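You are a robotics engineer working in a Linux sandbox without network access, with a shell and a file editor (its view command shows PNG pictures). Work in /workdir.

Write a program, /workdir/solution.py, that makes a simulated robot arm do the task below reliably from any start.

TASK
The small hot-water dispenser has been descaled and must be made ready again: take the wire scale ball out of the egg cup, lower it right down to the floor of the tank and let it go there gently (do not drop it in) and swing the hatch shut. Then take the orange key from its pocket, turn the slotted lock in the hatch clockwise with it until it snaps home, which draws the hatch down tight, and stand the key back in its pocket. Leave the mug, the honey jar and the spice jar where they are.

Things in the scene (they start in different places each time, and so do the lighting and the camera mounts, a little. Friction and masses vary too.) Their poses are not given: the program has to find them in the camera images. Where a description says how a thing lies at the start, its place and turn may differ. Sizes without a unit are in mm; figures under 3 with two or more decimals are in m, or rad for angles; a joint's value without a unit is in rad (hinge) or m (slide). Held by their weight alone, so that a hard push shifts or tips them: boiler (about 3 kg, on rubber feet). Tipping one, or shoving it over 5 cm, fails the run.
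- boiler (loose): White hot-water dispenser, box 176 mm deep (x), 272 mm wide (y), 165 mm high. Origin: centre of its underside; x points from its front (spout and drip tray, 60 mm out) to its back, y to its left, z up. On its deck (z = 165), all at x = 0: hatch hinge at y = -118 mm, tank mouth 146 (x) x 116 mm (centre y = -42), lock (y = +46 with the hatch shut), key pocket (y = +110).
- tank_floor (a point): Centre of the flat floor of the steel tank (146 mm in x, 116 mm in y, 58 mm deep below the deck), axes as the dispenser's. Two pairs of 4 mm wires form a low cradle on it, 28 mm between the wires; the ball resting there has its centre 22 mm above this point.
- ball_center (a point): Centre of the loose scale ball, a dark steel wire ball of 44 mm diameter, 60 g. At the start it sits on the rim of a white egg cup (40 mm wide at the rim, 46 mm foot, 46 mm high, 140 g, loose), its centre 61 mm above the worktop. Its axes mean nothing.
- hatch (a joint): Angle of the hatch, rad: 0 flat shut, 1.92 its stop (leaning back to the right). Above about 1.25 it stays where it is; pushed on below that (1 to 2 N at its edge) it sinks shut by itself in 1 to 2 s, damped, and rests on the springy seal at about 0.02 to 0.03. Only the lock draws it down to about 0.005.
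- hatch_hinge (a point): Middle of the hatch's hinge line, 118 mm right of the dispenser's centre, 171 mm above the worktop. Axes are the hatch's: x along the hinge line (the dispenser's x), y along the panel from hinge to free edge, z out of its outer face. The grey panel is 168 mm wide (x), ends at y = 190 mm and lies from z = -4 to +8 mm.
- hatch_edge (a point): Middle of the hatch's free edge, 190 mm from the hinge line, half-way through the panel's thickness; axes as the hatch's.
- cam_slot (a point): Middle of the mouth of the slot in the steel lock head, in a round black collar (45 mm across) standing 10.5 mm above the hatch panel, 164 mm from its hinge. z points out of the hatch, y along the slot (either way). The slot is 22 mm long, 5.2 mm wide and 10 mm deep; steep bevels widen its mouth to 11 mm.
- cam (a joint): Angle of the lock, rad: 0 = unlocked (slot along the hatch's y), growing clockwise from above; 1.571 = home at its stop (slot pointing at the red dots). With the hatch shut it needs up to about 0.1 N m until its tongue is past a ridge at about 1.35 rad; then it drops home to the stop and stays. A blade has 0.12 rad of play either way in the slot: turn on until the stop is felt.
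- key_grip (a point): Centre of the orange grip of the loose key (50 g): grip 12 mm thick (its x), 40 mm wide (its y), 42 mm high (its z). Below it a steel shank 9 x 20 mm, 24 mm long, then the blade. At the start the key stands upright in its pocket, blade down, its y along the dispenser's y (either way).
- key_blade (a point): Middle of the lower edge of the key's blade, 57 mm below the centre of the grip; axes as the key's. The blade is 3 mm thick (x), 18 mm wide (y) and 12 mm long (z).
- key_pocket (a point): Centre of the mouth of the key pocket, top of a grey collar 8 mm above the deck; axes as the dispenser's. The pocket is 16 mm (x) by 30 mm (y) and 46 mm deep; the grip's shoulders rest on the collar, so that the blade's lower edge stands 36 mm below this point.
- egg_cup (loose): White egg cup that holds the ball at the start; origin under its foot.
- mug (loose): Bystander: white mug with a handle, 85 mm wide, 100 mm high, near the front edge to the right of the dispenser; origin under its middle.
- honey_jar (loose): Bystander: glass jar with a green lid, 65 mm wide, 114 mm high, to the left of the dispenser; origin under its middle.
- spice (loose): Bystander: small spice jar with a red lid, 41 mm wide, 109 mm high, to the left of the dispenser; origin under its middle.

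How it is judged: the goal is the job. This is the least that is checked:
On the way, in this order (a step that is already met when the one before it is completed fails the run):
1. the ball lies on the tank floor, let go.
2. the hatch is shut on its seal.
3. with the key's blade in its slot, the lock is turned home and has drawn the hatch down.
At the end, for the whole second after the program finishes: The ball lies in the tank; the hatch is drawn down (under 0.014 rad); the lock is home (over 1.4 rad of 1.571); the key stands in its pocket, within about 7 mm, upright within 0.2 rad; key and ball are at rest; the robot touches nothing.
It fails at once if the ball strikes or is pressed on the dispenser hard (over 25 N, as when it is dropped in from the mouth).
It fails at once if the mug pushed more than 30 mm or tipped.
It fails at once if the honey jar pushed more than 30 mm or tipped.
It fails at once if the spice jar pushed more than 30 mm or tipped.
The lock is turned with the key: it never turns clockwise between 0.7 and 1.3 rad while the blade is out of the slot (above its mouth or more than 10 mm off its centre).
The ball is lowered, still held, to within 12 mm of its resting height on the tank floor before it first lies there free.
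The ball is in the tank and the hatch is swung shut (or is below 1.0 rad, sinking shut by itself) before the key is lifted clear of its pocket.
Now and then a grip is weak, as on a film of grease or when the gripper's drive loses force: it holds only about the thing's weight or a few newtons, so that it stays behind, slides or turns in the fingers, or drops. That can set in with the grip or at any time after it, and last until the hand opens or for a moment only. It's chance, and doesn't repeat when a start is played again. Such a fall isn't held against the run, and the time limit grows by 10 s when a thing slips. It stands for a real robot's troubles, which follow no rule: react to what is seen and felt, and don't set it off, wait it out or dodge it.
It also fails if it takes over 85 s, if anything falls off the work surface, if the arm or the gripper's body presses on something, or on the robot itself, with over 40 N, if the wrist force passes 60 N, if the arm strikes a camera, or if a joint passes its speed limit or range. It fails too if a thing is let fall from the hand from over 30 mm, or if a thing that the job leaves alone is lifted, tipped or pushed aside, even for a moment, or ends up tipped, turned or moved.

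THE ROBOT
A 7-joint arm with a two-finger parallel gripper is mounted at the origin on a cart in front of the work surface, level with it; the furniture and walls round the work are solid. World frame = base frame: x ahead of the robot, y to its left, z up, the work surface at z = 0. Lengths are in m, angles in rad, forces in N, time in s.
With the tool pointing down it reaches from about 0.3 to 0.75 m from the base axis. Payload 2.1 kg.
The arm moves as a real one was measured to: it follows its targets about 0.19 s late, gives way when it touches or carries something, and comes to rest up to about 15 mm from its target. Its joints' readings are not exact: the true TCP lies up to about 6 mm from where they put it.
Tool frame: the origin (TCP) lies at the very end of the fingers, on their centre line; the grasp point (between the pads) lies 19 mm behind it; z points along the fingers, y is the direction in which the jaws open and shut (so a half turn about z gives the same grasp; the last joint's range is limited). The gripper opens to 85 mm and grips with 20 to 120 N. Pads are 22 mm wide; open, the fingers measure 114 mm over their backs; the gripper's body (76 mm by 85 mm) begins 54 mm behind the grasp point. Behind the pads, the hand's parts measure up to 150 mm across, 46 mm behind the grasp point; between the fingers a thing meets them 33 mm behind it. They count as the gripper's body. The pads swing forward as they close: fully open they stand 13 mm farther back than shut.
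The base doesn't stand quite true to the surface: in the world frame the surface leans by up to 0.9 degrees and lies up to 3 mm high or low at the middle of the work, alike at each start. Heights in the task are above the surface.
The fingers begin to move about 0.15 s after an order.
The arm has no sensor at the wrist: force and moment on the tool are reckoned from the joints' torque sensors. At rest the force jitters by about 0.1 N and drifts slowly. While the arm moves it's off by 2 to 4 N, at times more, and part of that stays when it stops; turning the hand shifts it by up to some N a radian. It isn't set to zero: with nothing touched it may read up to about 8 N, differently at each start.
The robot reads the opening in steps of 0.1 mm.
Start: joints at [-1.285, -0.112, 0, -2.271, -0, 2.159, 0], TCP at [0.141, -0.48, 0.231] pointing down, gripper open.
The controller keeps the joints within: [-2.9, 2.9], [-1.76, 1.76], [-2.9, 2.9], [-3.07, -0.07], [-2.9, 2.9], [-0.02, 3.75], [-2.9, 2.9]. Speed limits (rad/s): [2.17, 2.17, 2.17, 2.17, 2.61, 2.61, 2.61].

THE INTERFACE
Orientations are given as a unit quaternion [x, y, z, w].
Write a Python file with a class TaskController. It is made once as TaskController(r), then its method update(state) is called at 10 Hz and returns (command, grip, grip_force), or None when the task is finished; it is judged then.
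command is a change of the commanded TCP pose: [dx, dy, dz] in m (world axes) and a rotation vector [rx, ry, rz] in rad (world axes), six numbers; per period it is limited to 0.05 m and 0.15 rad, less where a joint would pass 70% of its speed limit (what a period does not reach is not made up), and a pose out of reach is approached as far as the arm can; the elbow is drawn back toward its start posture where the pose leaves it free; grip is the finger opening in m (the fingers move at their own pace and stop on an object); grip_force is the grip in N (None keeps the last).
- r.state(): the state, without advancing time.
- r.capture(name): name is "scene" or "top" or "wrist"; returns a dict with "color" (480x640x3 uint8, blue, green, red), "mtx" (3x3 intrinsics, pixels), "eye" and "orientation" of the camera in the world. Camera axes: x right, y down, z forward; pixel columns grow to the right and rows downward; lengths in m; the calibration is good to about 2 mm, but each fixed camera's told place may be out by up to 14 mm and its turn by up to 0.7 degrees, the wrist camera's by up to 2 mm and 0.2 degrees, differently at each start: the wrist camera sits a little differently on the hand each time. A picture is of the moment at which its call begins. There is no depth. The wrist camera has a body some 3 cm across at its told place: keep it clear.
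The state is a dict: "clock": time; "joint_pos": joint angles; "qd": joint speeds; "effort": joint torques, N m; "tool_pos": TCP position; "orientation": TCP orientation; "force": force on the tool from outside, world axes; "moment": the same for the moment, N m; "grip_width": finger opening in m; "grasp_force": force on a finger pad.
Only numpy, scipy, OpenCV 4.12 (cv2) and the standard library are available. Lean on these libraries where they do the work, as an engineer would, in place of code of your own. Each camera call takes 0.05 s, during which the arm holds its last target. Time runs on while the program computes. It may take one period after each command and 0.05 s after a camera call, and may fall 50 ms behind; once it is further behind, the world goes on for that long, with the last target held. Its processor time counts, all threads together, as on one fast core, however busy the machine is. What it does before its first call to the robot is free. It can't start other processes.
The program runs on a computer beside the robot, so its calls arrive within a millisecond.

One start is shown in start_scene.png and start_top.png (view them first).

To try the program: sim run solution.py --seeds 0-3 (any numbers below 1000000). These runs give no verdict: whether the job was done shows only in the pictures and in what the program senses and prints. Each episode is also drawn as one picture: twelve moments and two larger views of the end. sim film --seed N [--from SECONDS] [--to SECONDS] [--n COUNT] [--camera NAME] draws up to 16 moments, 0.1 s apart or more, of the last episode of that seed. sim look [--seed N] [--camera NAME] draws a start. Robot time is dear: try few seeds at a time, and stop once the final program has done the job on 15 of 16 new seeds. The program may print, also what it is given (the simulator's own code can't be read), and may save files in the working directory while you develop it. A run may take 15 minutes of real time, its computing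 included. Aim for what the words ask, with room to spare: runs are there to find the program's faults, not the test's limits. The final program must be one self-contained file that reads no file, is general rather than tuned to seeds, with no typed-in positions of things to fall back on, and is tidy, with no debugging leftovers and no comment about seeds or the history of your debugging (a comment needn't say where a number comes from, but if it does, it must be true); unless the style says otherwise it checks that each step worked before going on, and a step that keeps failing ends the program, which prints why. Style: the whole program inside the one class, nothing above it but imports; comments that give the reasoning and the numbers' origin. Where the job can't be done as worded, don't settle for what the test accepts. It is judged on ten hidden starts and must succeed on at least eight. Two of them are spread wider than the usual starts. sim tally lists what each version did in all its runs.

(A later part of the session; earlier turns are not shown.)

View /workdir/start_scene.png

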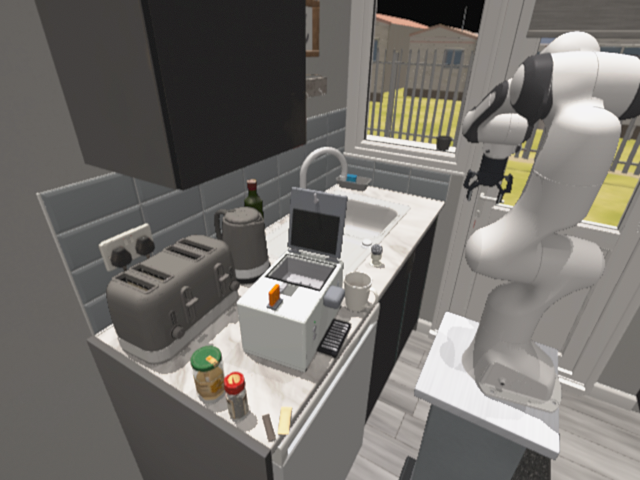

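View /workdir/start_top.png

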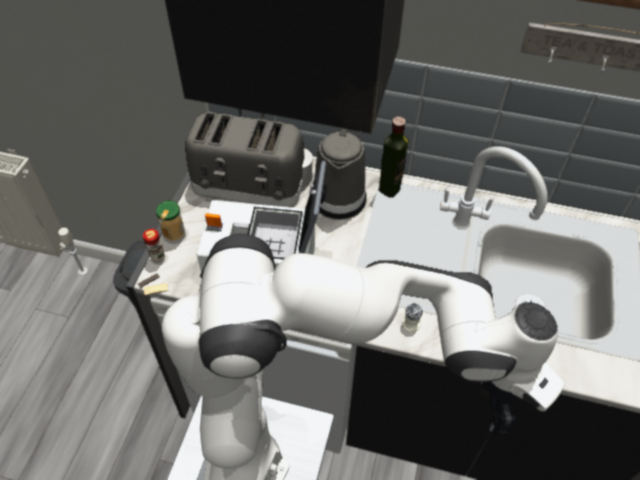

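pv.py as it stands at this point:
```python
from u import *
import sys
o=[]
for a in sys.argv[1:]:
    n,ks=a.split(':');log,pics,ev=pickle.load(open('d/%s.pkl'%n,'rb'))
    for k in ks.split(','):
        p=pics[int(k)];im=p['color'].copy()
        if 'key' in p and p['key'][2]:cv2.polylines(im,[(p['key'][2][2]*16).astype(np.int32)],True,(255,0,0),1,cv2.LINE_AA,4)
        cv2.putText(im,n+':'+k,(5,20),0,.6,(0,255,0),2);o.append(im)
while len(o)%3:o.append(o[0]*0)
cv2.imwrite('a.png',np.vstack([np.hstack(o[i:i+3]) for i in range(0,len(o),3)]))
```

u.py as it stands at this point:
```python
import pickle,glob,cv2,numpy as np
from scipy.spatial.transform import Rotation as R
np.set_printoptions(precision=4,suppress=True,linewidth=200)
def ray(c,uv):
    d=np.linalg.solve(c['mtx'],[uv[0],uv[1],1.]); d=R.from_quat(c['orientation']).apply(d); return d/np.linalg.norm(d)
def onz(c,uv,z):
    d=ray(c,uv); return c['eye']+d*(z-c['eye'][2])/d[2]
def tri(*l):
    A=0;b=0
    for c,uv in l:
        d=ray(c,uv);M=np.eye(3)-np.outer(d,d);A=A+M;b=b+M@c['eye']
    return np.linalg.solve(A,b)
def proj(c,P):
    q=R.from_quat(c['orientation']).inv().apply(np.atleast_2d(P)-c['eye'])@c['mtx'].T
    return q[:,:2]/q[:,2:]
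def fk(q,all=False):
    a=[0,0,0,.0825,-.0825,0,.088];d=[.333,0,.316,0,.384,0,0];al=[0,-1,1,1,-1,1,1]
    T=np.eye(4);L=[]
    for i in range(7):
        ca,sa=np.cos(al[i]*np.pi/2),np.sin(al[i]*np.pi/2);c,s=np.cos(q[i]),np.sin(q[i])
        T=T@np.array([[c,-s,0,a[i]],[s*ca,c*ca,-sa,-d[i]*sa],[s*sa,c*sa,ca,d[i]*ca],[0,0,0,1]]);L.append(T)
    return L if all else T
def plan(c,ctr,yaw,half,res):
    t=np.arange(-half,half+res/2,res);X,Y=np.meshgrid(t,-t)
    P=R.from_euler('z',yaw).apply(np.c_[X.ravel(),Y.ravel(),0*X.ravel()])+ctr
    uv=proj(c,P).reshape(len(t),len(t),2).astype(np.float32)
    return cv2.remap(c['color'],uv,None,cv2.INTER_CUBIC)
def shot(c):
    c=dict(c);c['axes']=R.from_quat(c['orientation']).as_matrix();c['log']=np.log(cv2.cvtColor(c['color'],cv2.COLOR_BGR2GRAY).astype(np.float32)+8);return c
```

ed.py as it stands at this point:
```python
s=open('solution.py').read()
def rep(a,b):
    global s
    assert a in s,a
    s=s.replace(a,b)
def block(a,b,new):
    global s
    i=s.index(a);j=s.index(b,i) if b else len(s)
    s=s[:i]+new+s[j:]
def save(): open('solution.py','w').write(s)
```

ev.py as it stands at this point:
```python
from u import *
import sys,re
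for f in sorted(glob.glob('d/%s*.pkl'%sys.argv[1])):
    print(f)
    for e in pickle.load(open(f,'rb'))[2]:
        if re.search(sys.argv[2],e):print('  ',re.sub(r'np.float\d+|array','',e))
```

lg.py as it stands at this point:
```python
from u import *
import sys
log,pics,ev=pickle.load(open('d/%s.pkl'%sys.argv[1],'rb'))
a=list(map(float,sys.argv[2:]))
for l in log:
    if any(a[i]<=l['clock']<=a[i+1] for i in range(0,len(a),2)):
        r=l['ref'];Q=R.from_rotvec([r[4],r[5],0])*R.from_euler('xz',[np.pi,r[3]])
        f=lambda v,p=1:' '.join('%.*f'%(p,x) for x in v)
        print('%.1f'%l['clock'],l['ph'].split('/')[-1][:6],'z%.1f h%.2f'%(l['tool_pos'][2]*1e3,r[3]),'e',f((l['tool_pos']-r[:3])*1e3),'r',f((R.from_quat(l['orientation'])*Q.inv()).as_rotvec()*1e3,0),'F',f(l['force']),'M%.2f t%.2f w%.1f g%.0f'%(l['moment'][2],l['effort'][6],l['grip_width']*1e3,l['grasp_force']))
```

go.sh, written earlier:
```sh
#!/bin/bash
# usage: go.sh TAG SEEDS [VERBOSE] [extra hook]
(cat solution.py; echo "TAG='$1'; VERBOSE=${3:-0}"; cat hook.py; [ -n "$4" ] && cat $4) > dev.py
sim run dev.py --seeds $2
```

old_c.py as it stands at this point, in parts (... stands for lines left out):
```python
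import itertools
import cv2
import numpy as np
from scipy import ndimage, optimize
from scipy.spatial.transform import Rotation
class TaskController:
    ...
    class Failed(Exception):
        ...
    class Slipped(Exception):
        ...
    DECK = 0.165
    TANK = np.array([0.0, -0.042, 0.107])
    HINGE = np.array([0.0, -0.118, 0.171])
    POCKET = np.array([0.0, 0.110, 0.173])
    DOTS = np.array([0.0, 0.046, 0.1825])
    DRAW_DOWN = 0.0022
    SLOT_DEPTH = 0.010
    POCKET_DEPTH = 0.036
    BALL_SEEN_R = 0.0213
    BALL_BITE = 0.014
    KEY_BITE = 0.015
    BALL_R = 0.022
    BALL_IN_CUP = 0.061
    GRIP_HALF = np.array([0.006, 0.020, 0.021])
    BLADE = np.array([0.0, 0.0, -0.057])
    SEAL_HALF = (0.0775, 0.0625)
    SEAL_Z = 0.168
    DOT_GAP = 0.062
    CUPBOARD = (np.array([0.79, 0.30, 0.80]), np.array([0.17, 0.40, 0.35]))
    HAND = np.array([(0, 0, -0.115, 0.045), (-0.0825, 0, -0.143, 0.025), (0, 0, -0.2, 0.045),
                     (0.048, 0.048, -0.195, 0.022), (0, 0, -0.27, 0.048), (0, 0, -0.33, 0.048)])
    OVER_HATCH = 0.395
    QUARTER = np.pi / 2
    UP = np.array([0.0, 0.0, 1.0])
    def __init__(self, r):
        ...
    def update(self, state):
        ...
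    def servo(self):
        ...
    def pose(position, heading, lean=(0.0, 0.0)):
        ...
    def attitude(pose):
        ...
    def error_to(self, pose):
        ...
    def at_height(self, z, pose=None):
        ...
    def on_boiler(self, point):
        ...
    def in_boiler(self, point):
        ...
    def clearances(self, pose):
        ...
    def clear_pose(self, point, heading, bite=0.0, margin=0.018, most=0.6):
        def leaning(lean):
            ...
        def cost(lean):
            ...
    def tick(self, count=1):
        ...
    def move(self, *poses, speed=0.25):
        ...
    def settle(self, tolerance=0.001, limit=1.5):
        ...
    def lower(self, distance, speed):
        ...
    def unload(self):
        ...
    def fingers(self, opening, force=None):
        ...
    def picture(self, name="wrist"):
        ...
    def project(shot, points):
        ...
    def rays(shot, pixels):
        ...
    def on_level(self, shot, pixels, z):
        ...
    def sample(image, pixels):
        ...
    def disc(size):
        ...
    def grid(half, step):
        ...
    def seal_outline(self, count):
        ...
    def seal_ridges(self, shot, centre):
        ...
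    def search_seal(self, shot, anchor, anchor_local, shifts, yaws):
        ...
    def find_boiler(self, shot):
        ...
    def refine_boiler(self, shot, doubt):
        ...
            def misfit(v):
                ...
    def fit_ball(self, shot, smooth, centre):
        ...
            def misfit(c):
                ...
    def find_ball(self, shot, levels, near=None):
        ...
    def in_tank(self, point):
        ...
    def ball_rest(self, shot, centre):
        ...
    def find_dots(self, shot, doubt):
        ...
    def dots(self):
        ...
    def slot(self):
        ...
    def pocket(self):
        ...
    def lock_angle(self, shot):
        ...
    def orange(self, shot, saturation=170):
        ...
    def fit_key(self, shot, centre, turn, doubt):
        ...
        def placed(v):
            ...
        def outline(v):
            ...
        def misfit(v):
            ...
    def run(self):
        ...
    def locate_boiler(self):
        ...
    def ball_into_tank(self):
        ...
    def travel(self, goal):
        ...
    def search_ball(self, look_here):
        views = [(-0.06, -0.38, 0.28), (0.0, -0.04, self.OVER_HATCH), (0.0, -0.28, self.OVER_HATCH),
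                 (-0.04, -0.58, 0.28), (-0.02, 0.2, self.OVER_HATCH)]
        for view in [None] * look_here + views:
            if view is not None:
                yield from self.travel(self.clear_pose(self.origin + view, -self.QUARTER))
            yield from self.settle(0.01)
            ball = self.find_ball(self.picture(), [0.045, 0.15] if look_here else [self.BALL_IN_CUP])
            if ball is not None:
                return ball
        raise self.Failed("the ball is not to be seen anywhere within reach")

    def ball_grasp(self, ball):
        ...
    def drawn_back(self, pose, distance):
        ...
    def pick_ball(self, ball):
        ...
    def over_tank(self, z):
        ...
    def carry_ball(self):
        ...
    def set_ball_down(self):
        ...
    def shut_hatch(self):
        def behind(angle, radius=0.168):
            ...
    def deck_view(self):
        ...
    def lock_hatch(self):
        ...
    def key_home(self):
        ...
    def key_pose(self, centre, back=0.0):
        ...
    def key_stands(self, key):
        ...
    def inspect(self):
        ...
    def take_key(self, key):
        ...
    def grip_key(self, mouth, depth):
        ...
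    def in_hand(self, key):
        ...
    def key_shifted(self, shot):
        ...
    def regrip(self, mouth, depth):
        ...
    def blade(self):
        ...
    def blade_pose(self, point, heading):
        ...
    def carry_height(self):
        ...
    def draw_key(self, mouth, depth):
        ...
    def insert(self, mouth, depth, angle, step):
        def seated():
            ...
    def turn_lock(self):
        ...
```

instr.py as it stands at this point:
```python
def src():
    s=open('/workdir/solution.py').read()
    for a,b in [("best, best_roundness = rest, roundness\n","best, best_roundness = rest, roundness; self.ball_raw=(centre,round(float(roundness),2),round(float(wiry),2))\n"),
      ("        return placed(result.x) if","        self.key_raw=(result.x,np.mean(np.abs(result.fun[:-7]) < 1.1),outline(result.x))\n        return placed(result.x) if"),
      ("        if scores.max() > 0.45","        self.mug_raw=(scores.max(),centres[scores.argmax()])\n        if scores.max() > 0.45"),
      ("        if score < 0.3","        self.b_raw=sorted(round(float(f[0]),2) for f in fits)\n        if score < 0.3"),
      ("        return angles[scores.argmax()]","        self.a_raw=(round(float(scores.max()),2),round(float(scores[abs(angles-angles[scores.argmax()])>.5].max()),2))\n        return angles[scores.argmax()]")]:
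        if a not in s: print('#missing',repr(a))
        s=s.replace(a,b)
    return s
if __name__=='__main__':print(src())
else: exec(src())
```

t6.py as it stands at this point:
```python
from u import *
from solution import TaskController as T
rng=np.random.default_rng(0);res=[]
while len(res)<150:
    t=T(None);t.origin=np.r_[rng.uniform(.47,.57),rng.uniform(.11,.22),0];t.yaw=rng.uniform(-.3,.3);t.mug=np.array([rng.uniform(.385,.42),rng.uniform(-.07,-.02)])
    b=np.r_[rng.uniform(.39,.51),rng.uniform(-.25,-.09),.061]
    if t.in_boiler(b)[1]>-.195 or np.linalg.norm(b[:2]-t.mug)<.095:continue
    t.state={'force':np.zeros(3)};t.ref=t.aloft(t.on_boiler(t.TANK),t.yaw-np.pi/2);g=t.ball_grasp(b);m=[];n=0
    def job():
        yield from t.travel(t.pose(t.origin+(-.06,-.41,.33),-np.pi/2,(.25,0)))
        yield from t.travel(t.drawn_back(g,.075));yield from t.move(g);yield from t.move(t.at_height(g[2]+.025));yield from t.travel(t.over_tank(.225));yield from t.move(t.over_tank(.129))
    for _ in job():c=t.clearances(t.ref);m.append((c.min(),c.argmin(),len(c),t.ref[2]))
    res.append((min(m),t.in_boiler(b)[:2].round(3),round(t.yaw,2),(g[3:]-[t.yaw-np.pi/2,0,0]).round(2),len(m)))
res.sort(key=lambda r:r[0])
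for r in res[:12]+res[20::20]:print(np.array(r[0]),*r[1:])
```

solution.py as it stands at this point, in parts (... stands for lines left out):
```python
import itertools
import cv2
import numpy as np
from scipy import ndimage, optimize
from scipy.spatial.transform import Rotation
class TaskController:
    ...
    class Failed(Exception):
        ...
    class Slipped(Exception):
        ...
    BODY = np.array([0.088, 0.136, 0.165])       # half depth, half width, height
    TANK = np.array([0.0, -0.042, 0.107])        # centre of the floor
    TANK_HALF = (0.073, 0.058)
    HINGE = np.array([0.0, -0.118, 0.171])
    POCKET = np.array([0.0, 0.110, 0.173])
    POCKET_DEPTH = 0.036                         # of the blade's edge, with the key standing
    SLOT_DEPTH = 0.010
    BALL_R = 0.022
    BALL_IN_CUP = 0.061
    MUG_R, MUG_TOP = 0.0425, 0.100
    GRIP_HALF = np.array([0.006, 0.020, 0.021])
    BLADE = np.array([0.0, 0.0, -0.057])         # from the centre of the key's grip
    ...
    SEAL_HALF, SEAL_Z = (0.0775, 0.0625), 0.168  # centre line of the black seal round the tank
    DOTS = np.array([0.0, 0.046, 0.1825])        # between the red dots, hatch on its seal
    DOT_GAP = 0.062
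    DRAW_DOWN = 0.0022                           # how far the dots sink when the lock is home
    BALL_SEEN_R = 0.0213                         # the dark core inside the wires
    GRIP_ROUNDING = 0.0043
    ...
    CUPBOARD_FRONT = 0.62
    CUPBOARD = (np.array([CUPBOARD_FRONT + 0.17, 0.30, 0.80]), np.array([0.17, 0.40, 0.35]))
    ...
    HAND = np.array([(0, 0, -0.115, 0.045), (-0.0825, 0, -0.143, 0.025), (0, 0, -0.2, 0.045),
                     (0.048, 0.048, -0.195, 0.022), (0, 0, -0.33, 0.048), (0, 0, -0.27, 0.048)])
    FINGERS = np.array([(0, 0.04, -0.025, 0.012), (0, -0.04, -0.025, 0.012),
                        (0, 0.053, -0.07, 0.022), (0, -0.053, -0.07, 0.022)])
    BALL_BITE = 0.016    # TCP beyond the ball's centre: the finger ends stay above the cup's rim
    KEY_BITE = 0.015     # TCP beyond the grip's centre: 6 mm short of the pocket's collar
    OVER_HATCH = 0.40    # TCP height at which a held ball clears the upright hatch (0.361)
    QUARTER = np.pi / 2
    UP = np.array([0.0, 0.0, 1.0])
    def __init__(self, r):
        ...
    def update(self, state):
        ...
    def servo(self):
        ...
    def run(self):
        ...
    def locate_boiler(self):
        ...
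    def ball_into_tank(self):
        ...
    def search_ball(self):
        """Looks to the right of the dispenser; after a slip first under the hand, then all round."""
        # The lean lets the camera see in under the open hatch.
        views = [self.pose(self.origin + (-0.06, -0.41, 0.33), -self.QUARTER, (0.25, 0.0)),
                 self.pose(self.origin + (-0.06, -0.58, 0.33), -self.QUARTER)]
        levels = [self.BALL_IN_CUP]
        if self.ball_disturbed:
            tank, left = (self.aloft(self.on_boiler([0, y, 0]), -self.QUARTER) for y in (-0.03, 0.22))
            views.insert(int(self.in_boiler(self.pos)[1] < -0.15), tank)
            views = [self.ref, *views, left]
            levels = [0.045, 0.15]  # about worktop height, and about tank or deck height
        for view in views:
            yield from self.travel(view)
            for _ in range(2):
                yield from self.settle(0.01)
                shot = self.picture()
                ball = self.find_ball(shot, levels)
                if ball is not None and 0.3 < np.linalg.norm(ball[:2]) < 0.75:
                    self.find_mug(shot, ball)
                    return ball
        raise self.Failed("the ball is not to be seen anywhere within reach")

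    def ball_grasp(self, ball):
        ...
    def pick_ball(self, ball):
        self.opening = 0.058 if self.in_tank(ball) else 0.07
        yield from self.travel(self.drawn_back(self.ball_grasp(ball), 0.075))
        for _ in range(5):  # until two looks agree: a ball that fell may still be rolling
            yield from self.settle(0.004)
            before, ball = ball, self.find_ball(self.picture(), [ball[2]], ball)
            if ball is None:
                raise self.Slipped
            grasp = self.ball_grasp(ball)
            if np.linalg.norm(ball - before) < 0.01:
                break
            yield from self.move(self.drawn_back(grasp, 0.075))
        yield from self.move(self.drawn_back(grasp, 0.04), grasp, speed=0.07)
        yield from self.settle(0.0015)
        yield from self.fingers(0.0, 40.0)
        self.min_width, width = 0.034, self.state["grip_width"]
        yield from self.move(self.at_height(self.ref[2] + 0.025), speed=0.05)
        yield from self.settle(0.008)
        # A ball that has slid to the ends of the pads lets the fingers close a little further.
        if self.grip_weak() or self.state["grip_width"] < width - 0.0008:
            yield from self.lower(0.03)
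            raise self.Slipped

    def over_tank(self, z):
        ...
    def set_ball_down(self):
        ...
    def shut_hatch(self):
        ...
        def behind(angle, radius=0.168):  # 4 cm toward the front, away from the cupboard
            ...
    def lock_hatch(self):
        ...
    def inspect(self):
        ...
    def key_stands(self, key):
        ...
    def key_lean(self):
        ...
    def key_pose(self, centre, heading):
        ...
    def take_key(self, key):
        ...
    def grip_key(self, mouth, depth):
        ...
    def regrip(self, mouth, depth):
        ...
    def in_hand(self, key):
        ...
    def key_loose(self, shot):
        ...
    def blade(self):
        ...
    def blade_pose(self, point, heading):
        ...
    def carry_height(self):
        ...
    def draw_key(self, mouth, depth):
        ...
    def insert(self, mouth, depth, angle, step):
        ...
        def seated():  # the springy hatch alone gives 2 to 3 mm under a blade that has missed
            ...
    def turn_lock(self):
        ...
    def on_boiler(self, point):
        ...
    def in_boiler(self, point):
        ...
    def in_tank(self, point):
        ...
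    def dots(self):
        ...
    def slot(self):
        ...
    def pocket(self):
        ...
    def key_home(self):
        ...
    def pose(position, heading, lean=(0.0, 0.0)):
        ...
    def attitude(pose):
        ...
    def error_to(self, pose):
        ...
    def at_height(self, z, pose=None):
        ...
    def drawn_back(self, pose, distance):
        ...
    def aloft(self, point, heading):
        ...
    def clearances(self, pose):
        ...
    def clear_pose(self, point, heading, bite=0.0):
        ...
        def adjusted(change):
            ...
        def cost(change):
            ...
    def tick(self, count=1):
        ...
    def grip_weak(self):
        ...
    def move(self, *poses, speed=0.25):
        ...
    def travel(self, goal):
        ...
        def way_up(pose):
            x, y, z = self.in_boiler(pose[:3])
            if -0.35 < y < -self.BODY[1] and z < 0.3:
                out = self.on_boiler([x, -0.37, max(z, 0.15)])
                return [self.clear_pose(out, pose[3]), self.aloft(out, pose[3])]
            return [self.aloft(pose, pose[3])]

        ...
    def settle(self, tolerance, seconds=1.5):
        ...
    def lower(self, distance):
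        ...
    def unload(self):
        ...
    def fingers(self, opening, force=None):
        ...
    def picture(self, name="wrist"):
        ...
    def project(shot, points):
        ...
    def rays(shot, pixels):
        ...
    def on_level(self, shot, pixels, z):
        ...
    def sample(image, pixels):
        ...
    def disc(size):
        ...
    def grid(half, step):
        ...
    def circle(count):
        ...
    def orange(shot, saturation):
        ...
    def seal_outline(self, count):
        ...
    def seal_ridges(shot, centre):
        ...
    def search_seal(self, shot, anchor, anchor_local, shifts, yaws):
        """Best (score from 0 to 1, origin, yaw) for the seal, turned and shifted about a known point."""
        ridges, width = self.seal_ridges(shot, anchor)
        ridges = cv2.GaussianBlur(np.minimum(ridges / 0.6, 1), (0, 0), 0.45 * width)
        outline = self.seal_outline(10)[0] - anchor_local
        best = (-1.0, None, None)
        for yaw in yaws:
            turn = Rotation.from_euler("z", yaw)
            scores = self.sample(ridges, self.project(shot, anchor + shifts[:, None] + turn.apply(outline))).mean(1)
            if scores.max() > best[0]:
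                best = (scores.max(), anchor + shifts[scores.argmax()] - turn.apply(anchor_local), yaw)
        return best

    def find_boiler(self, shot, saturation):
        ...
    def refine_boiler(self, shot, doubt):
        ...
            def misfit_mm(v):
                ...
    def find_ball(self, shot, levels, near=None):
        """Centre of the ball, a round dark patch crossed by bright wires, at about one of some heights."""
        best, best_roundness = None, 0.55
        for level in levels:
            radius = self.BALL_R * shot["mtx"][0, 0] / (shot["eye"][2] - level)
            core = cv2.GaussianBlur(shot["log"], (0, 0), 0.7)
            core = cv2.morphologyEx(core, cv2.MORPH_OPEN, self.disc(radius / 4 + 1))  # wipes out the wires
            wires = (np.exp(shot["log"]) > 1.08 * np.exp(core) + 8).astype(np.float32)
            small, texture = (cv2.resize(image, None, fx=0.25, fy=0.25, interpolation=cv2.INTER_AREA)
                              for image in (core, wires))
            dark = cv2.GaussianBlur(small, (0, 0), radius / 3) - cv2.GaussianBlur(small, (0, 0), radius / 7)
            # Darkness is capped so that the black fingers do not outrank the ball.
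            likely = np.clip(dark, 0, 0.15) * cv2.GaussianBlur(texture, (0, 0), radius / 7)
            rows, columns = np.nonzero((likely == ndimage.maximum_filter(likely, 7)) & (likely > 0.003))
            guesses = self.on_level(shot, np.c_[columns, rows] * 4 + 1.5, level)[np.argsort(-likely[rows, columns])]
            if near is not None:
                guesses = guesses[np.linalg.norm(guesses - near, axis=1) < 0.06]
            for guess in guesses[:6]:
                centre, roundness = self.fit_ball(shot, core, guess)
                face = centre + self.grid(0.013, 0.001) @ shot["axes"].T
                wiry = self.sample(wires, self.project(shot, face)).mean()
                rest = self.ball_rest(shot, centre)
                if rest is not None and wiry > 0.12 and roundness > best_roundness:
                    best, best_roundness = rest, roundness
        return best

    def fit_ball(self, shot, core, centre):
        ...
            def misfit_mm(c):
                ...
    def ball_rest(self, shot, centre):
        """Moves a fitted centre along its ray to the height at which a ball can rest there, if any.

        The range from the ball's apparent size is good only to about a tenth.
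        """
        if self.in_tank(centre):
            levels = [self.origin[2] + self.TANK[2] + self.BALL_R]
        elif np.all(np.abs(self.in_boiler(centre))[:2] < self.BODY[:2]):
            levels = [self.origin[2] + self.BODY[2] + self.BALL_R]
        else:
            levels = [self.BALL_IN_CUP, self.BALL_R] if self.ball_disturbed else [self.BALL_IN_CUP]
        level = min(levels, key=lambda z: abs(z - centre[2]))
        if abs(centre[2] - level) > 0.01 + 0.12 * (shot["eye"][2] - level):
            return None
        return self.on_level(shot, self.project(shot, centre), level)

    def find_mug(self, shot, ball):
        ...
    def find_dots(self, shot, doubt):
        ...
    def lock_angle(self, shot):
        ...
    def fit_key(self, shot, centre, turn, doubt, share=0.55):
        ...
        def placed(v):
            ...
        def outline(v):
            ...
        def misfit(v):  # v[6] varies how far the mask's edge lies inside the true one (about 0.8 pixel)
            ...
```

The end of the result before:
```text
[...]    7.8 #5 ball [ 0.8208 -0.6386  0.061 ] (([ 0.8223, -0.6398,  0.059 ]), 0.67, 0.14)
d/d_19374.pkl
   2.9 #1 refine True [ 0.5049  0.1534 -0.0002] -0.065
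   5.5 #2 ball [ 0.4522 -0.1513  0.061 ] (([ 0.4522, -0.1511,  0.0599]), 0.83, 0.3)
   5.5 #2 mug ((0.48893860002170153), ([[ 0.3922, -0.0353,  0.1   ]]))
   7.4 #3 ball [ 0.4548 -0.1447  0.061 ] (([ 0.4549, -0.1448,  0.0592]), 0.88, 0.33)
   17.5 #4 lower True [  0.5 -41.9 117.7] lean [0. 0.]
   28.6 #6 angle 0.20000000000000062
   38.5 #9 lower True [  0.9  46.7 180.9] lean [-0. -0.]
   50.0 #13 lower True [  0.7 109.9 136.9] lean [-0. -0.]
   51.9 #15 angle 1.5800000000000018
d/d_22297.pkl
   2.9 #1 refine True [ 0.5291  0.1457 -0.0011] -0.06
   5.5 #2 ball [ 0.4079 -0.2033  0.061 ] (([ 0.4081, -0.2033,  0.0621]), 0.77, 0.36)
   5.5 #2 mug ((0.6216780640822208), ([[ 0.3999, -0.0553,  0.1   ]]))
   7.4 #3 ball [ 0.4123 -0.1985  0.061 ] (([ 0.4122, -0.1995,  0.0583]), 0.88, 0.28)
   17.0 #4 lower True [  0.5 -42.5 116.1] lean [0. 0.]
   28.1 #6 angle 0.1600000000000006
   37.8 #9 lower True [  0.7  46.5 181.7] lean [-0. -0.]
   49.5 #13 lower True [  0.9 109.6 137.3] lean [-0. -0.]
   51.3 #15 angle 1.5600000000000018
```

```bash
cd /workdir; python3 pv.py d_16127:0,2,4 d_08318:2 d_04707:2 d_19374:2
```

View /workdir/a.png

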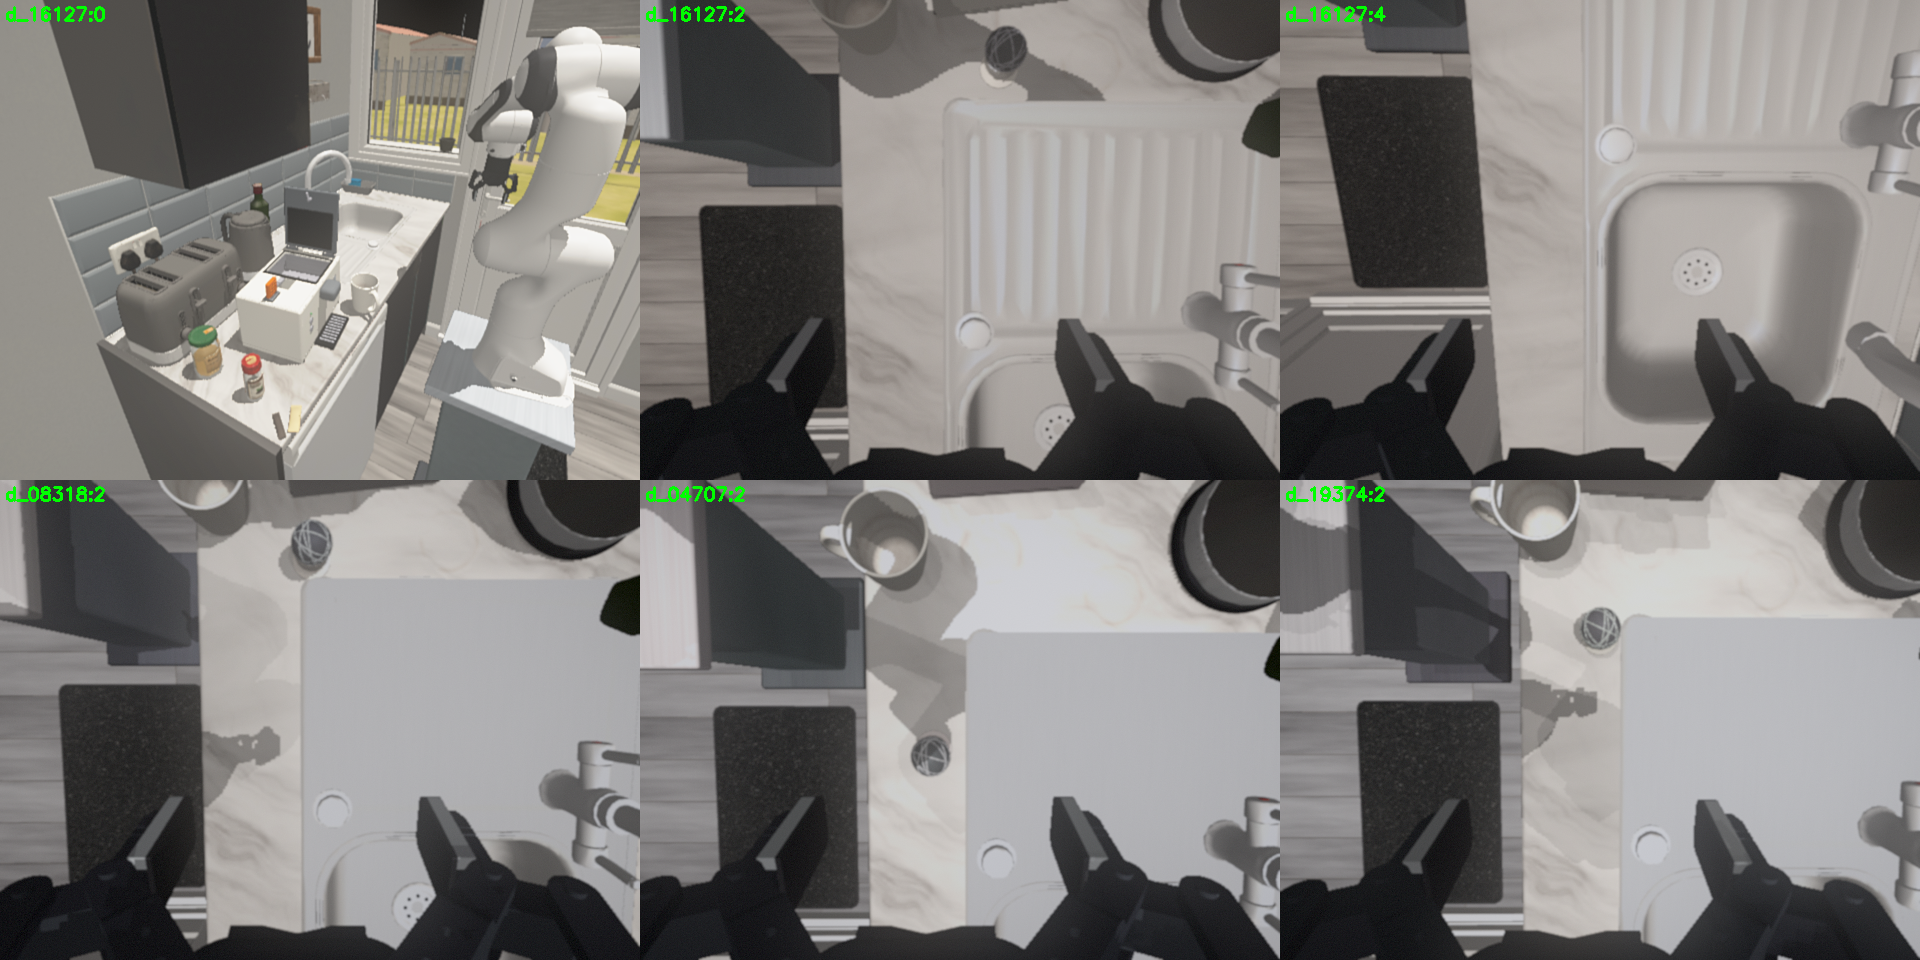

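```bash
cd /workdir; cat > t8.py <<'E'
from u import *
import instr,sys
s=instr.src().replace("                if rest is not None and wiry","                self.c.append((centre,roundness,wiry,rest))\n                if rest is not None and wiry")
for a,b in zip(sys.argv[1::2],sys.argv[2::2]):
    assert a in s;s=s.replace(a,b)
exec(s);T=TaskController
tr=[];fa=[]
for f in sorted(glob.glob('d/[b-h]_*')):
    log,pics,ev=pickle.load(open(f,'rb'));t=T(None)
    bs=[p['ball'][1] for p in pics if 'ball' in p and p['ball'][1] is not None]
    b=bs[0] if '16127' not in f else np.array([.51,-.09,.061])
    for k,p in enumerate(pics):
        if 'ball' in p and k<6:
            t.origin=p['origin'];t.yaw=p['yaw'];t.c=[];t.find_ball(shot(p),[.061])
            ok=[(i,c) for i,c in enumerate(t.c) if np.linalg.norm(c[0][:2]-b[:2])<.025]
            tr.append(max([(round(c[1],2),round(float(c[2]),2),i,c[3] is not None,f,k) for i,c in ok],default=(0,0,9,False,f,k)))
            fa+=[(round(c[1],2),round(float(c[2]),2),c[3].round(2).tolist(),f,k) for c in t.c if c[3] is not None and np.linalg.norm(c[0][:2]-b[:2])>.025]
for r in sorted(tr)[:7]+sorted(tr,key=lambda r:r[1])[:7]:print(*r)
print('rank',[r[2] for r in tr])
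for r in sorted(fa)[-6:]:print('F',*r)
E
python3 t8.py; python3 t8.py '1.08 * np.exp(core) + 8' '1.04 * np.exp(core) + 5'
```

```text
0 0 9 False d/d_16127.pkl 2
0 0 9 False d/d_16127.pkl 3
0 0 9 False d/d_16127.pkl 4
0 0 9 False d/d_16127.pkl 5
0.69 0.21 0 True d/c_08318.pkl 2
0.73 0.31 1 True d/d_08318.pkl 2
0.73 0.35 0 True d/b_01568.pkl 1
0 0 9 False d/d_16127.pkl 2
0 0 9 False d/d_16127.pkl 3
0 0 9 False d/d_16127.pkl 4
0 0 9 False d/d_16127.pkl 5
0.69 0.21 0 True d/c_08318.pkl 2
0.88 0.22 0 True d/b_12512.pkl 1
0.98 0.22 1 True d/d_04707.pkl 2
rank [0, 0, 0, 0, 0, 0, 0, 0, 0, 0, 0, 0, 0, 0, 0, 0, 0, 0, 0, 0, 0, 0, 0, 0, 0, 1, 0, 1, 1, 9, 9, 9, 9, 0, 0, 0, 0]
F 0.54 0.12 [0.35, -0.15, 0.06] d/c_04662.pkl 3
F 0.58 0.02 [0.33, -0.47, 0.06] d/d_16127.pkl 2
F 0.65 0.14 [0.82, -0.64, 0.06] d/d_16127.pkl 4
F 0.67 0.14 [0.82, -0.64, 0.06] d/d_16127.pkl 5
F 0.96 0.08 [0.54, -0.09, 0.06] d/d_16127.pkl 3
F 1.0 0.09 [0.55, -0.09, 0.06] d/d_16127.pkl 2
0 0 9 False d/d_16127.pkl 2
0 0 9 False d/d_16127.pkl 3
0 0 9 False d/d_16127.pkl 4
0 0 9 False d/d_16127.pkl 5
0.69 0.31 0 True d/c_08318.pkl 2
0.71 0.43 0 True d/b_01568.pkl 1
0.73 0.42 0 True d/d_08318.pkl 2
0 0 9 False d/d_16127.pkl 2
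0 0 9 False d/d_16127.pkl 3
0 0 9 False d/d_16127.pkl 4
0 0 9 False d/d_16127.pkl 5
0.85 0.31 0 True d/b_12512.pkl 1
0.69 0.31 0 True d/c_08318.pkl 2
0.9 0.33 0 True d/c_18210.pkl 3
rank [0, 0, 0, 1, 0, 0, 0, 0, 0, 0, 0, 0, 0, 0, 0, 0, 0, 0, 0, 0, 0, 0, 0, 0, 0, 0, 0, 0, 1, 9, 9, 9, 9, 0, 0, 0, 0]
F 0.52 0.3 [0.35, -0.21, 0.06] d/c_04662.pkl 3
F 0.52 0.33 [0.81, -0.39, 0.06] d/d_16127.pkl 2
F 0.58 0.07 [0.33, -0.47, 0.06] d/d_16127.pkl 2
F 0.67 0.17 [0.82, -0.64, 0.06] d/d_16127.pkl 5
F 0.94 0.26 [0.54, -0.09, 0.06] d/d_16127.pkl 3
F 1.0 0.26 [0.55, -0.09, 0.06] d/d_16127.pkl 2
```

```bash
cd /workdir; python3 - <<'E'
from ed import *
rep("1.08 * np.exp(core) + 8","1.04 * np.exp(core) + 5")
rep("best, best_roundness = None, 0.55","best, best_score = None, 0.4")
block("                if rest is not None and wiry","        return best\n",'''                score = roundness * min(wiry / 0.25, 1)  # in deep shadow, wires cover a quarter of the face
                if rest is not None and roundness > 0.58 and score > best_score:
                    best, best_score = rest, score
''')
rep("guesses[:6]","guesses[:8]")
rep("if ball is not None and 0.3 < np.linalg.norm(ball[:2]) < 0.75:","if ball is not None:")
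rep("""(shot["eye"][2] - level):
            return None""","""(shot["eye"][2] - level) or not 0.3 < np.hypot(*centre[:2]) < 0.75:
            return None""")
rep("at which a ball can rest there, if any.","at which a ball rests there, if any is in reach.")
rep("(0.25, 0.0)),","(0.38, 0.0)),")
rep("if scores.max() > 0.45","if scores.max() > 0.33")
rep('''        yield from self.move(self.at_height(self.ref[2] + 0.025), speed=0.05)
''','''        yield from self.move(self.drawn_back(self.at_height(grasp[2] + 0.01), 0.015), speed=0.05)
''')
rep("            yield from self.lower(0.03)\n","            yield from self.move(self.at_height(grasp[2] + 0.016, grasp))\n            yield from self.lower(0.02)\n")
rep('''                out = self.on_boiler([x, -0.37, max(z, 0.15)])
                return [self.clear_pose(out, pose[3]), self.aloft(out, pose[3])]
''','''                out = np.r_[self.on_boiler([x, -0.35, max(z, 0.15)]), pose[3:]]
                return [out, self.aloft(out, pose[3])]
''')
save()
i=open('instr.py').read().replace("best, best_roundness = rest, roundness","best, best_score = rest, score").replace("0.45","0.33");open('instr.py','w').write(i)
t=open('t6.py').read().replace("rng.uniform(.39,.51),rng.uniform(-.25,-.09)","rng.uniform(.39,.58),rng.uniform(-.18,-.06)").replace("-.195","-.18").replace("(.25,0)","(.38,0)").replace("t.at_height(g[2]+.025)","t.drawn_back(t.at_height(g[2]+.01),.015)").replace("(.11,.22)","(.10,.18)");open('t6.py','w').write(t)
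E
python3 t6.py; ./go.sh e 14; python3 ev.py e_ 'ball|mug|lower|False|None|ref'; sim film --seed 14 --from 6 --to 15 --n 12
```

```text
[-0.0038 29.     48.      0.12  ] [-0.092 -0.267] -0.07 [ 0.01  0.03 -0.01] 87
[ 0.0048 35.     48.      0.0501] [ 0.035 -0.193] 0.02 [0.05 0.8  0.19] 89
[ 0.0109 29.     48.      0.1183] [-0.071 -0.248] 0.09 [ 0.04  0.21 -0.12] 87
[ 0.0126 34.     48.      0.0747] [-0.003 -0.354] -0.22 [ 0.    0.03 -0.01] 79
[ 0.0127 34.     48.      0.07  ] [-0.036 -0.309] -0.16 [ 0.    0.23 -0.03] 84
[ 0.0131 29.     48.      0.12  ] [-0.096 -0.292] -0.04 [0. 0. 0.] 85
[ 0.0131 34.     48.      0.07  ] [-0.048 -0.336] -0.16 [-0.    0.09 -0.01] 84
[ 0.0131 34.     48.      0.07  ] [-0.033 -0.343] -0.16 [-0.    0.09 -0.03] 84
[ 0.0132 34.     48.      0.07  ] [-0.038 -0.298] 0.1 [ 0.    0.3  -0.08] 85
[ 0.0132 29.     48.      0.0701] [-0.021 -0.239] 0.3 [ 0.03  0.37 -0.36] 88
[ 0.0133 34.     48.      0.07  ] [-0.059 -0.336] -0.27 [ 0.    0.   -0.01] 85
[ 0.0134 34.     48.      0.07  ] [-0.064 -0.337] 0.17 [ 0.    0.17 -0.03] 84
[ 0.014  34.     48.      0.0934] [-0.063 -0.234] 0.18 [ 0.16  0.24 -0.24] 87
[ 0.0157 12.     48.      0.17  ] [-0.077 -0.27 ] 0.19 [ 0.    0.33 -0.11] 86
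[ 0.017  35.     48.      0.0526] [ 0.074 -0.219] -0.2 [ 0.    0.64 -0.09] 88
[ 0.0172 35.     48.      0.0478] [ 0.016 -0.239] -0.17 [ 0.    0.6  -0.04] 87
[ 0.0173 35.     48.      0.0466] [ 0.113 -0.266] -0.21 [ 0.    0.45 -0.07] 87
[ 0.0175 35.     48.      0.046 ] [-0.003 -0.322] 0.13 [0.   0.35 0.07] 85
[ 0.018 12.    48.     0.17 ] [-0.041 -0.33 ] 0.18 [ 0.    0.28 -0.12] 84
seed 14: ran (52.45 s, 0.15 s of it while the program computed)
  peaks (forces smoothed over 0.04 s; joint_speed as a share of its limit): {'wrist_N': 10.93, 'joint_speed': 0.49}
  printed:
    Done: ball in the tank, hatch locked, key in its pocket.
    id 16127
seed 14 drawn, picture: /workdir/pics/film_30_14.png
1 run
d/e_16127.pkl
   2.9 #1 refine True [ 0.5479  0.1172 -0.0017] 0.14
   5.5 #2 ball [ 0.5442 -0.0915  0.061 ] (([ 0.5448, -0.0893,  0.0555]), 1.0, 0.35)
   5.5 #2 mug ((0.4548795708819851), ([[ 0.3962, -0.0475,  0.1   ]]))
   7.7 #3 ball [ 0.5465 -0.084   0.061 ] (([ 0.5468, -0.0837,  0.0598]), 0.94, 0.4)
   15.1 #4 refine True [ 0.5464  0.1217 -0.0028] 0.146
   17.5 #4 lower True [  0.5 -41.4 125.3] lean [0. 0.]
   18.4 #4 lower True [  1.2 -40.3 124.3] lean [0. 0.]
   37.9 #9 lower True [  0.7  46.3 181.3] lean [-0. -0.]
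   49.2 #13 lower True [  0.8 109.8 136.8] lean [-0. -0.]
picture: /workdir/pics/part_1_14.png
```

View /workdir/pics/part_1_14.png

```bash
cd /workdir; python3 lg.py e_16127 8.5 12 16.5 19 | awk 'NR%2'; sim film --seed 14 --from 9 --to 20 --n 12 --camera wrist
```

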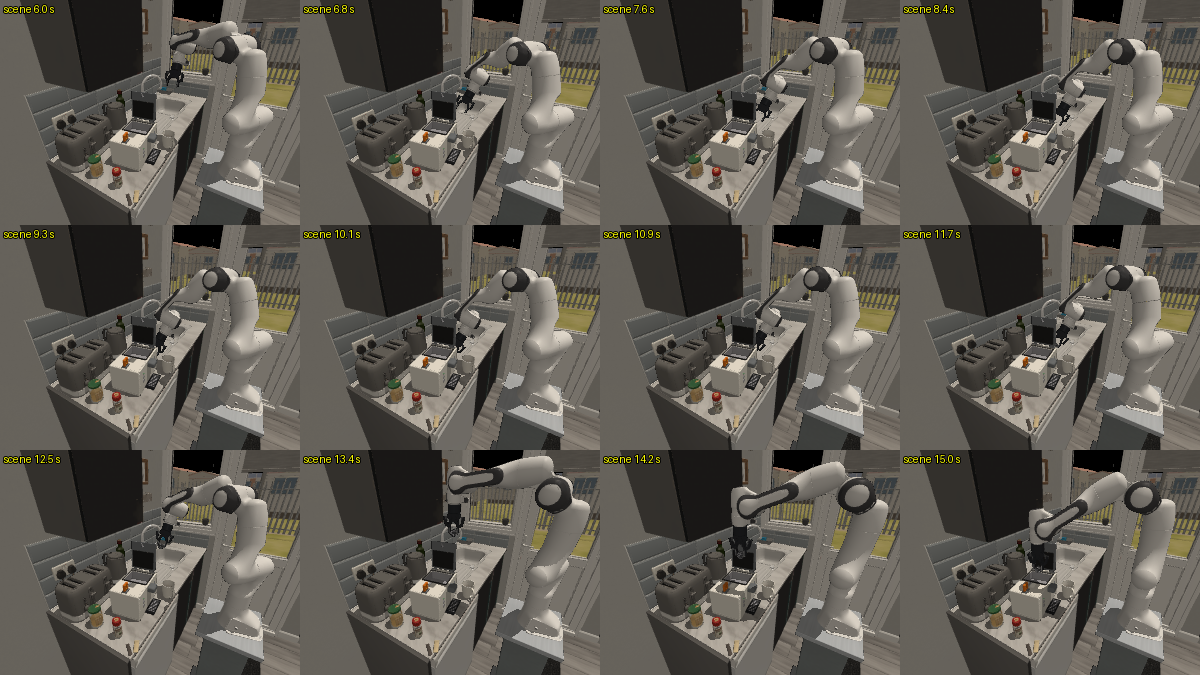

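```text
8.6 move z74.0 h-1.43 e -10.2 -14.1 24.3 r -3 1 0 F 2.0 1.9 -0.7 M0.15 t-0.35 w70.0 g0
8.8 settle z58.3 h-1.43 e -8.0 -4.1 9.9 r -2 3 0 F 1.9 1.7 -0.1 M0.13 t-0.33 w70.0 g0
9.0 settle z51.3 h-1.43 e -6.2 0.7 2.9 r 0 4 2 F 0.7 2.3 -1.3 M0.18 t-0.31 w70.0 g0
9.2 settle z51.7 h-1.43 e -2.5 -0.6 3.3 r -1 -1 0 F 1.7 2.0 -0.8 M0.15 t-0.30 w70.0 g0
9.4 settle z51.1 h-1.43 e -0.6 -0.7 2.6 r -1 -2 0 F 0.7 1.4 -0.3 M0.11 t-0.26 w70.0 g0
9.6 settle z49.0 h-1.43 e -0.8 0.3 0.6 r -0 -0 0 F 1.3 1.5 0.4 M0.12 t-0.26 w70.0 g0
9.8 finger z48.3 h-1.43 e -0.5 0.5 -0.2 r 0 0 0 F 0.4 1.7 0.6 M0.14 t-0.18 w70.0 g0
10.0 finger z48.7 h-1.43 e 0.3 0.2 0.3 r -0 -1 0 F 0.2 2.0 0.2 M0.16 t-0.14 w49.5 g0
10.2 move z49.7 h-1.43 e 2.0 0.9 -1.1 r -1 -4 -0 F 0.5 1.4 1.4 M0.22 t-0.18 w41.9 g40
10.4 move z49.7 h-1.43 e 4.2 6.0 -14.1 r -1 -4 -0 F 0.6 1.6 1.4 M0.21 t-0.10 w41.9 g40
10.6 move z50.5 h-1.43 e 5.6 6.6 -19.8 r -2 -5 -3 F 1.0 2.1 -0.7 M0.20 t0.07 w41.9 g40
10.8 settle z57.5 h-1.43 e 7.9 -0.4 -12.7 r -9 -16 -12 F 0.5 2.3 -2.2 M0.19 t0.29 w41.9 g40
11.0 settle z64.7 h-1.43 e 7.9 -1.9 -5.6 r -6 -21 -7 F 2.1 2.9 -1.4 M0.23 t0.43 w41.9 g40
11.2 move z67.0 h-1.43 e 5.1 4.5 -5.5 r -0 -12 -0 F 1.4 2.2 -2.3 M0.18 t0.32 w41.9 g40
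11.4 move z68.6 h-1.43 e -1.4 35.7 -20.8 r -0 -5 1 F 2.2 2.5 -3.1 M0.16 t0.29 w41.9 g40
11.6 move z77.3 h-1.43 e -12.6 69.1 -38.1 r -3 3 4 F 1.9 3.5 -2.2 M0.26 t0.35 w41.9 g40
11.8 move z104.2 h-1.43 e -13.5 69.9 -36.4 r 3 -4 1 F 1.1 1.3 -3.1 M0.10 t0.29 w41.6 g43
12.0 move z137.8 h-1.43 e -5.4 37.4 -43.9 r 74 -43 -5 F 1.3 1.2 -1.5 M0.15 t0.40 w41.6 g43
16.6 lower z129.6 h-1.42 e 0.8 -0.2 6.5 r -2 -0 0 F 1.7 -0.2 -0.6 M-0.09 t0.22 w41.6 g43
16.8 lower z128.2 h-1.42 e 0.4 -0.7 10.0 r -4 -2 0 F 1.9 0.0 -0.1 M-0.08 t0.20 w41.6 g43
17.0 lower z123.9 h-1.42 e -0.6 -1.0 8.7 r -5 -2 0 F 2.4 0.6 0.4 M-0.06 t0.21 w41.6 g43
17.2 lower z122.8 h-1.42 e 0.2 0.3 10.6 r -5 -5 3 F 1.7 1.4 2.9 M-0.05 t0.23 w41.6 g43
17.4 lower z122.5 h-1.42 e 0.5 0.7 7.3 r -6 -6 4 F 1.1 2.3 4.4 M-0.01 t0.27 w41.6 g43
17.6 lower z122.4 h-1.42 e 0.4 0.7 12.2 r -7 -6 4 F 1.0 2.7 5.2 M-0.01 t0.21 w41.6 g43
17.8 lower z122.4 h-1.42 e 0.4 0.7 17.2 r -5 -6 -0 F 0.4 3.1 5.6 M0.04 t0.14 w41.6 g44
18.0 lower z122.1 h-1.42 e 0.6 1.0 19.9 r -3 -6 -4 F -0.0 3.1 7.7 M-0.00 t-0.02 w41.6 g44
18.2 lower z121.5 h-1.42 e 0.9 1.9 17.8 r -1 -7 -5 F 0.1 2.5 9.2 M-0.06 t-0.19 w41.6 g44
18.4 finger z121.5 h-1.42 e 0.9 1.9 17.8 r -1 -7 -7 F 0.2 2.9 10.0 M-0.06 t-0.37 w41.6 g44
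18.6 finger z120.7 h-1.42 e 0.7 1.3 17.0 r -0 -5 -8 F 2.4 1.5 1.1 M-0.02 t-0.40 w47.5 g0
18.8 finger z109.5 h-1.42 e -3.0 -5.6 5.8 r -4 15 -8 F 1.2 1.6 -0.4 M0.06 t-0.28 w62.0 g0
picture: /workdir/pics/part_2_14.png
```

View /workdir/pics/part_2_14.png

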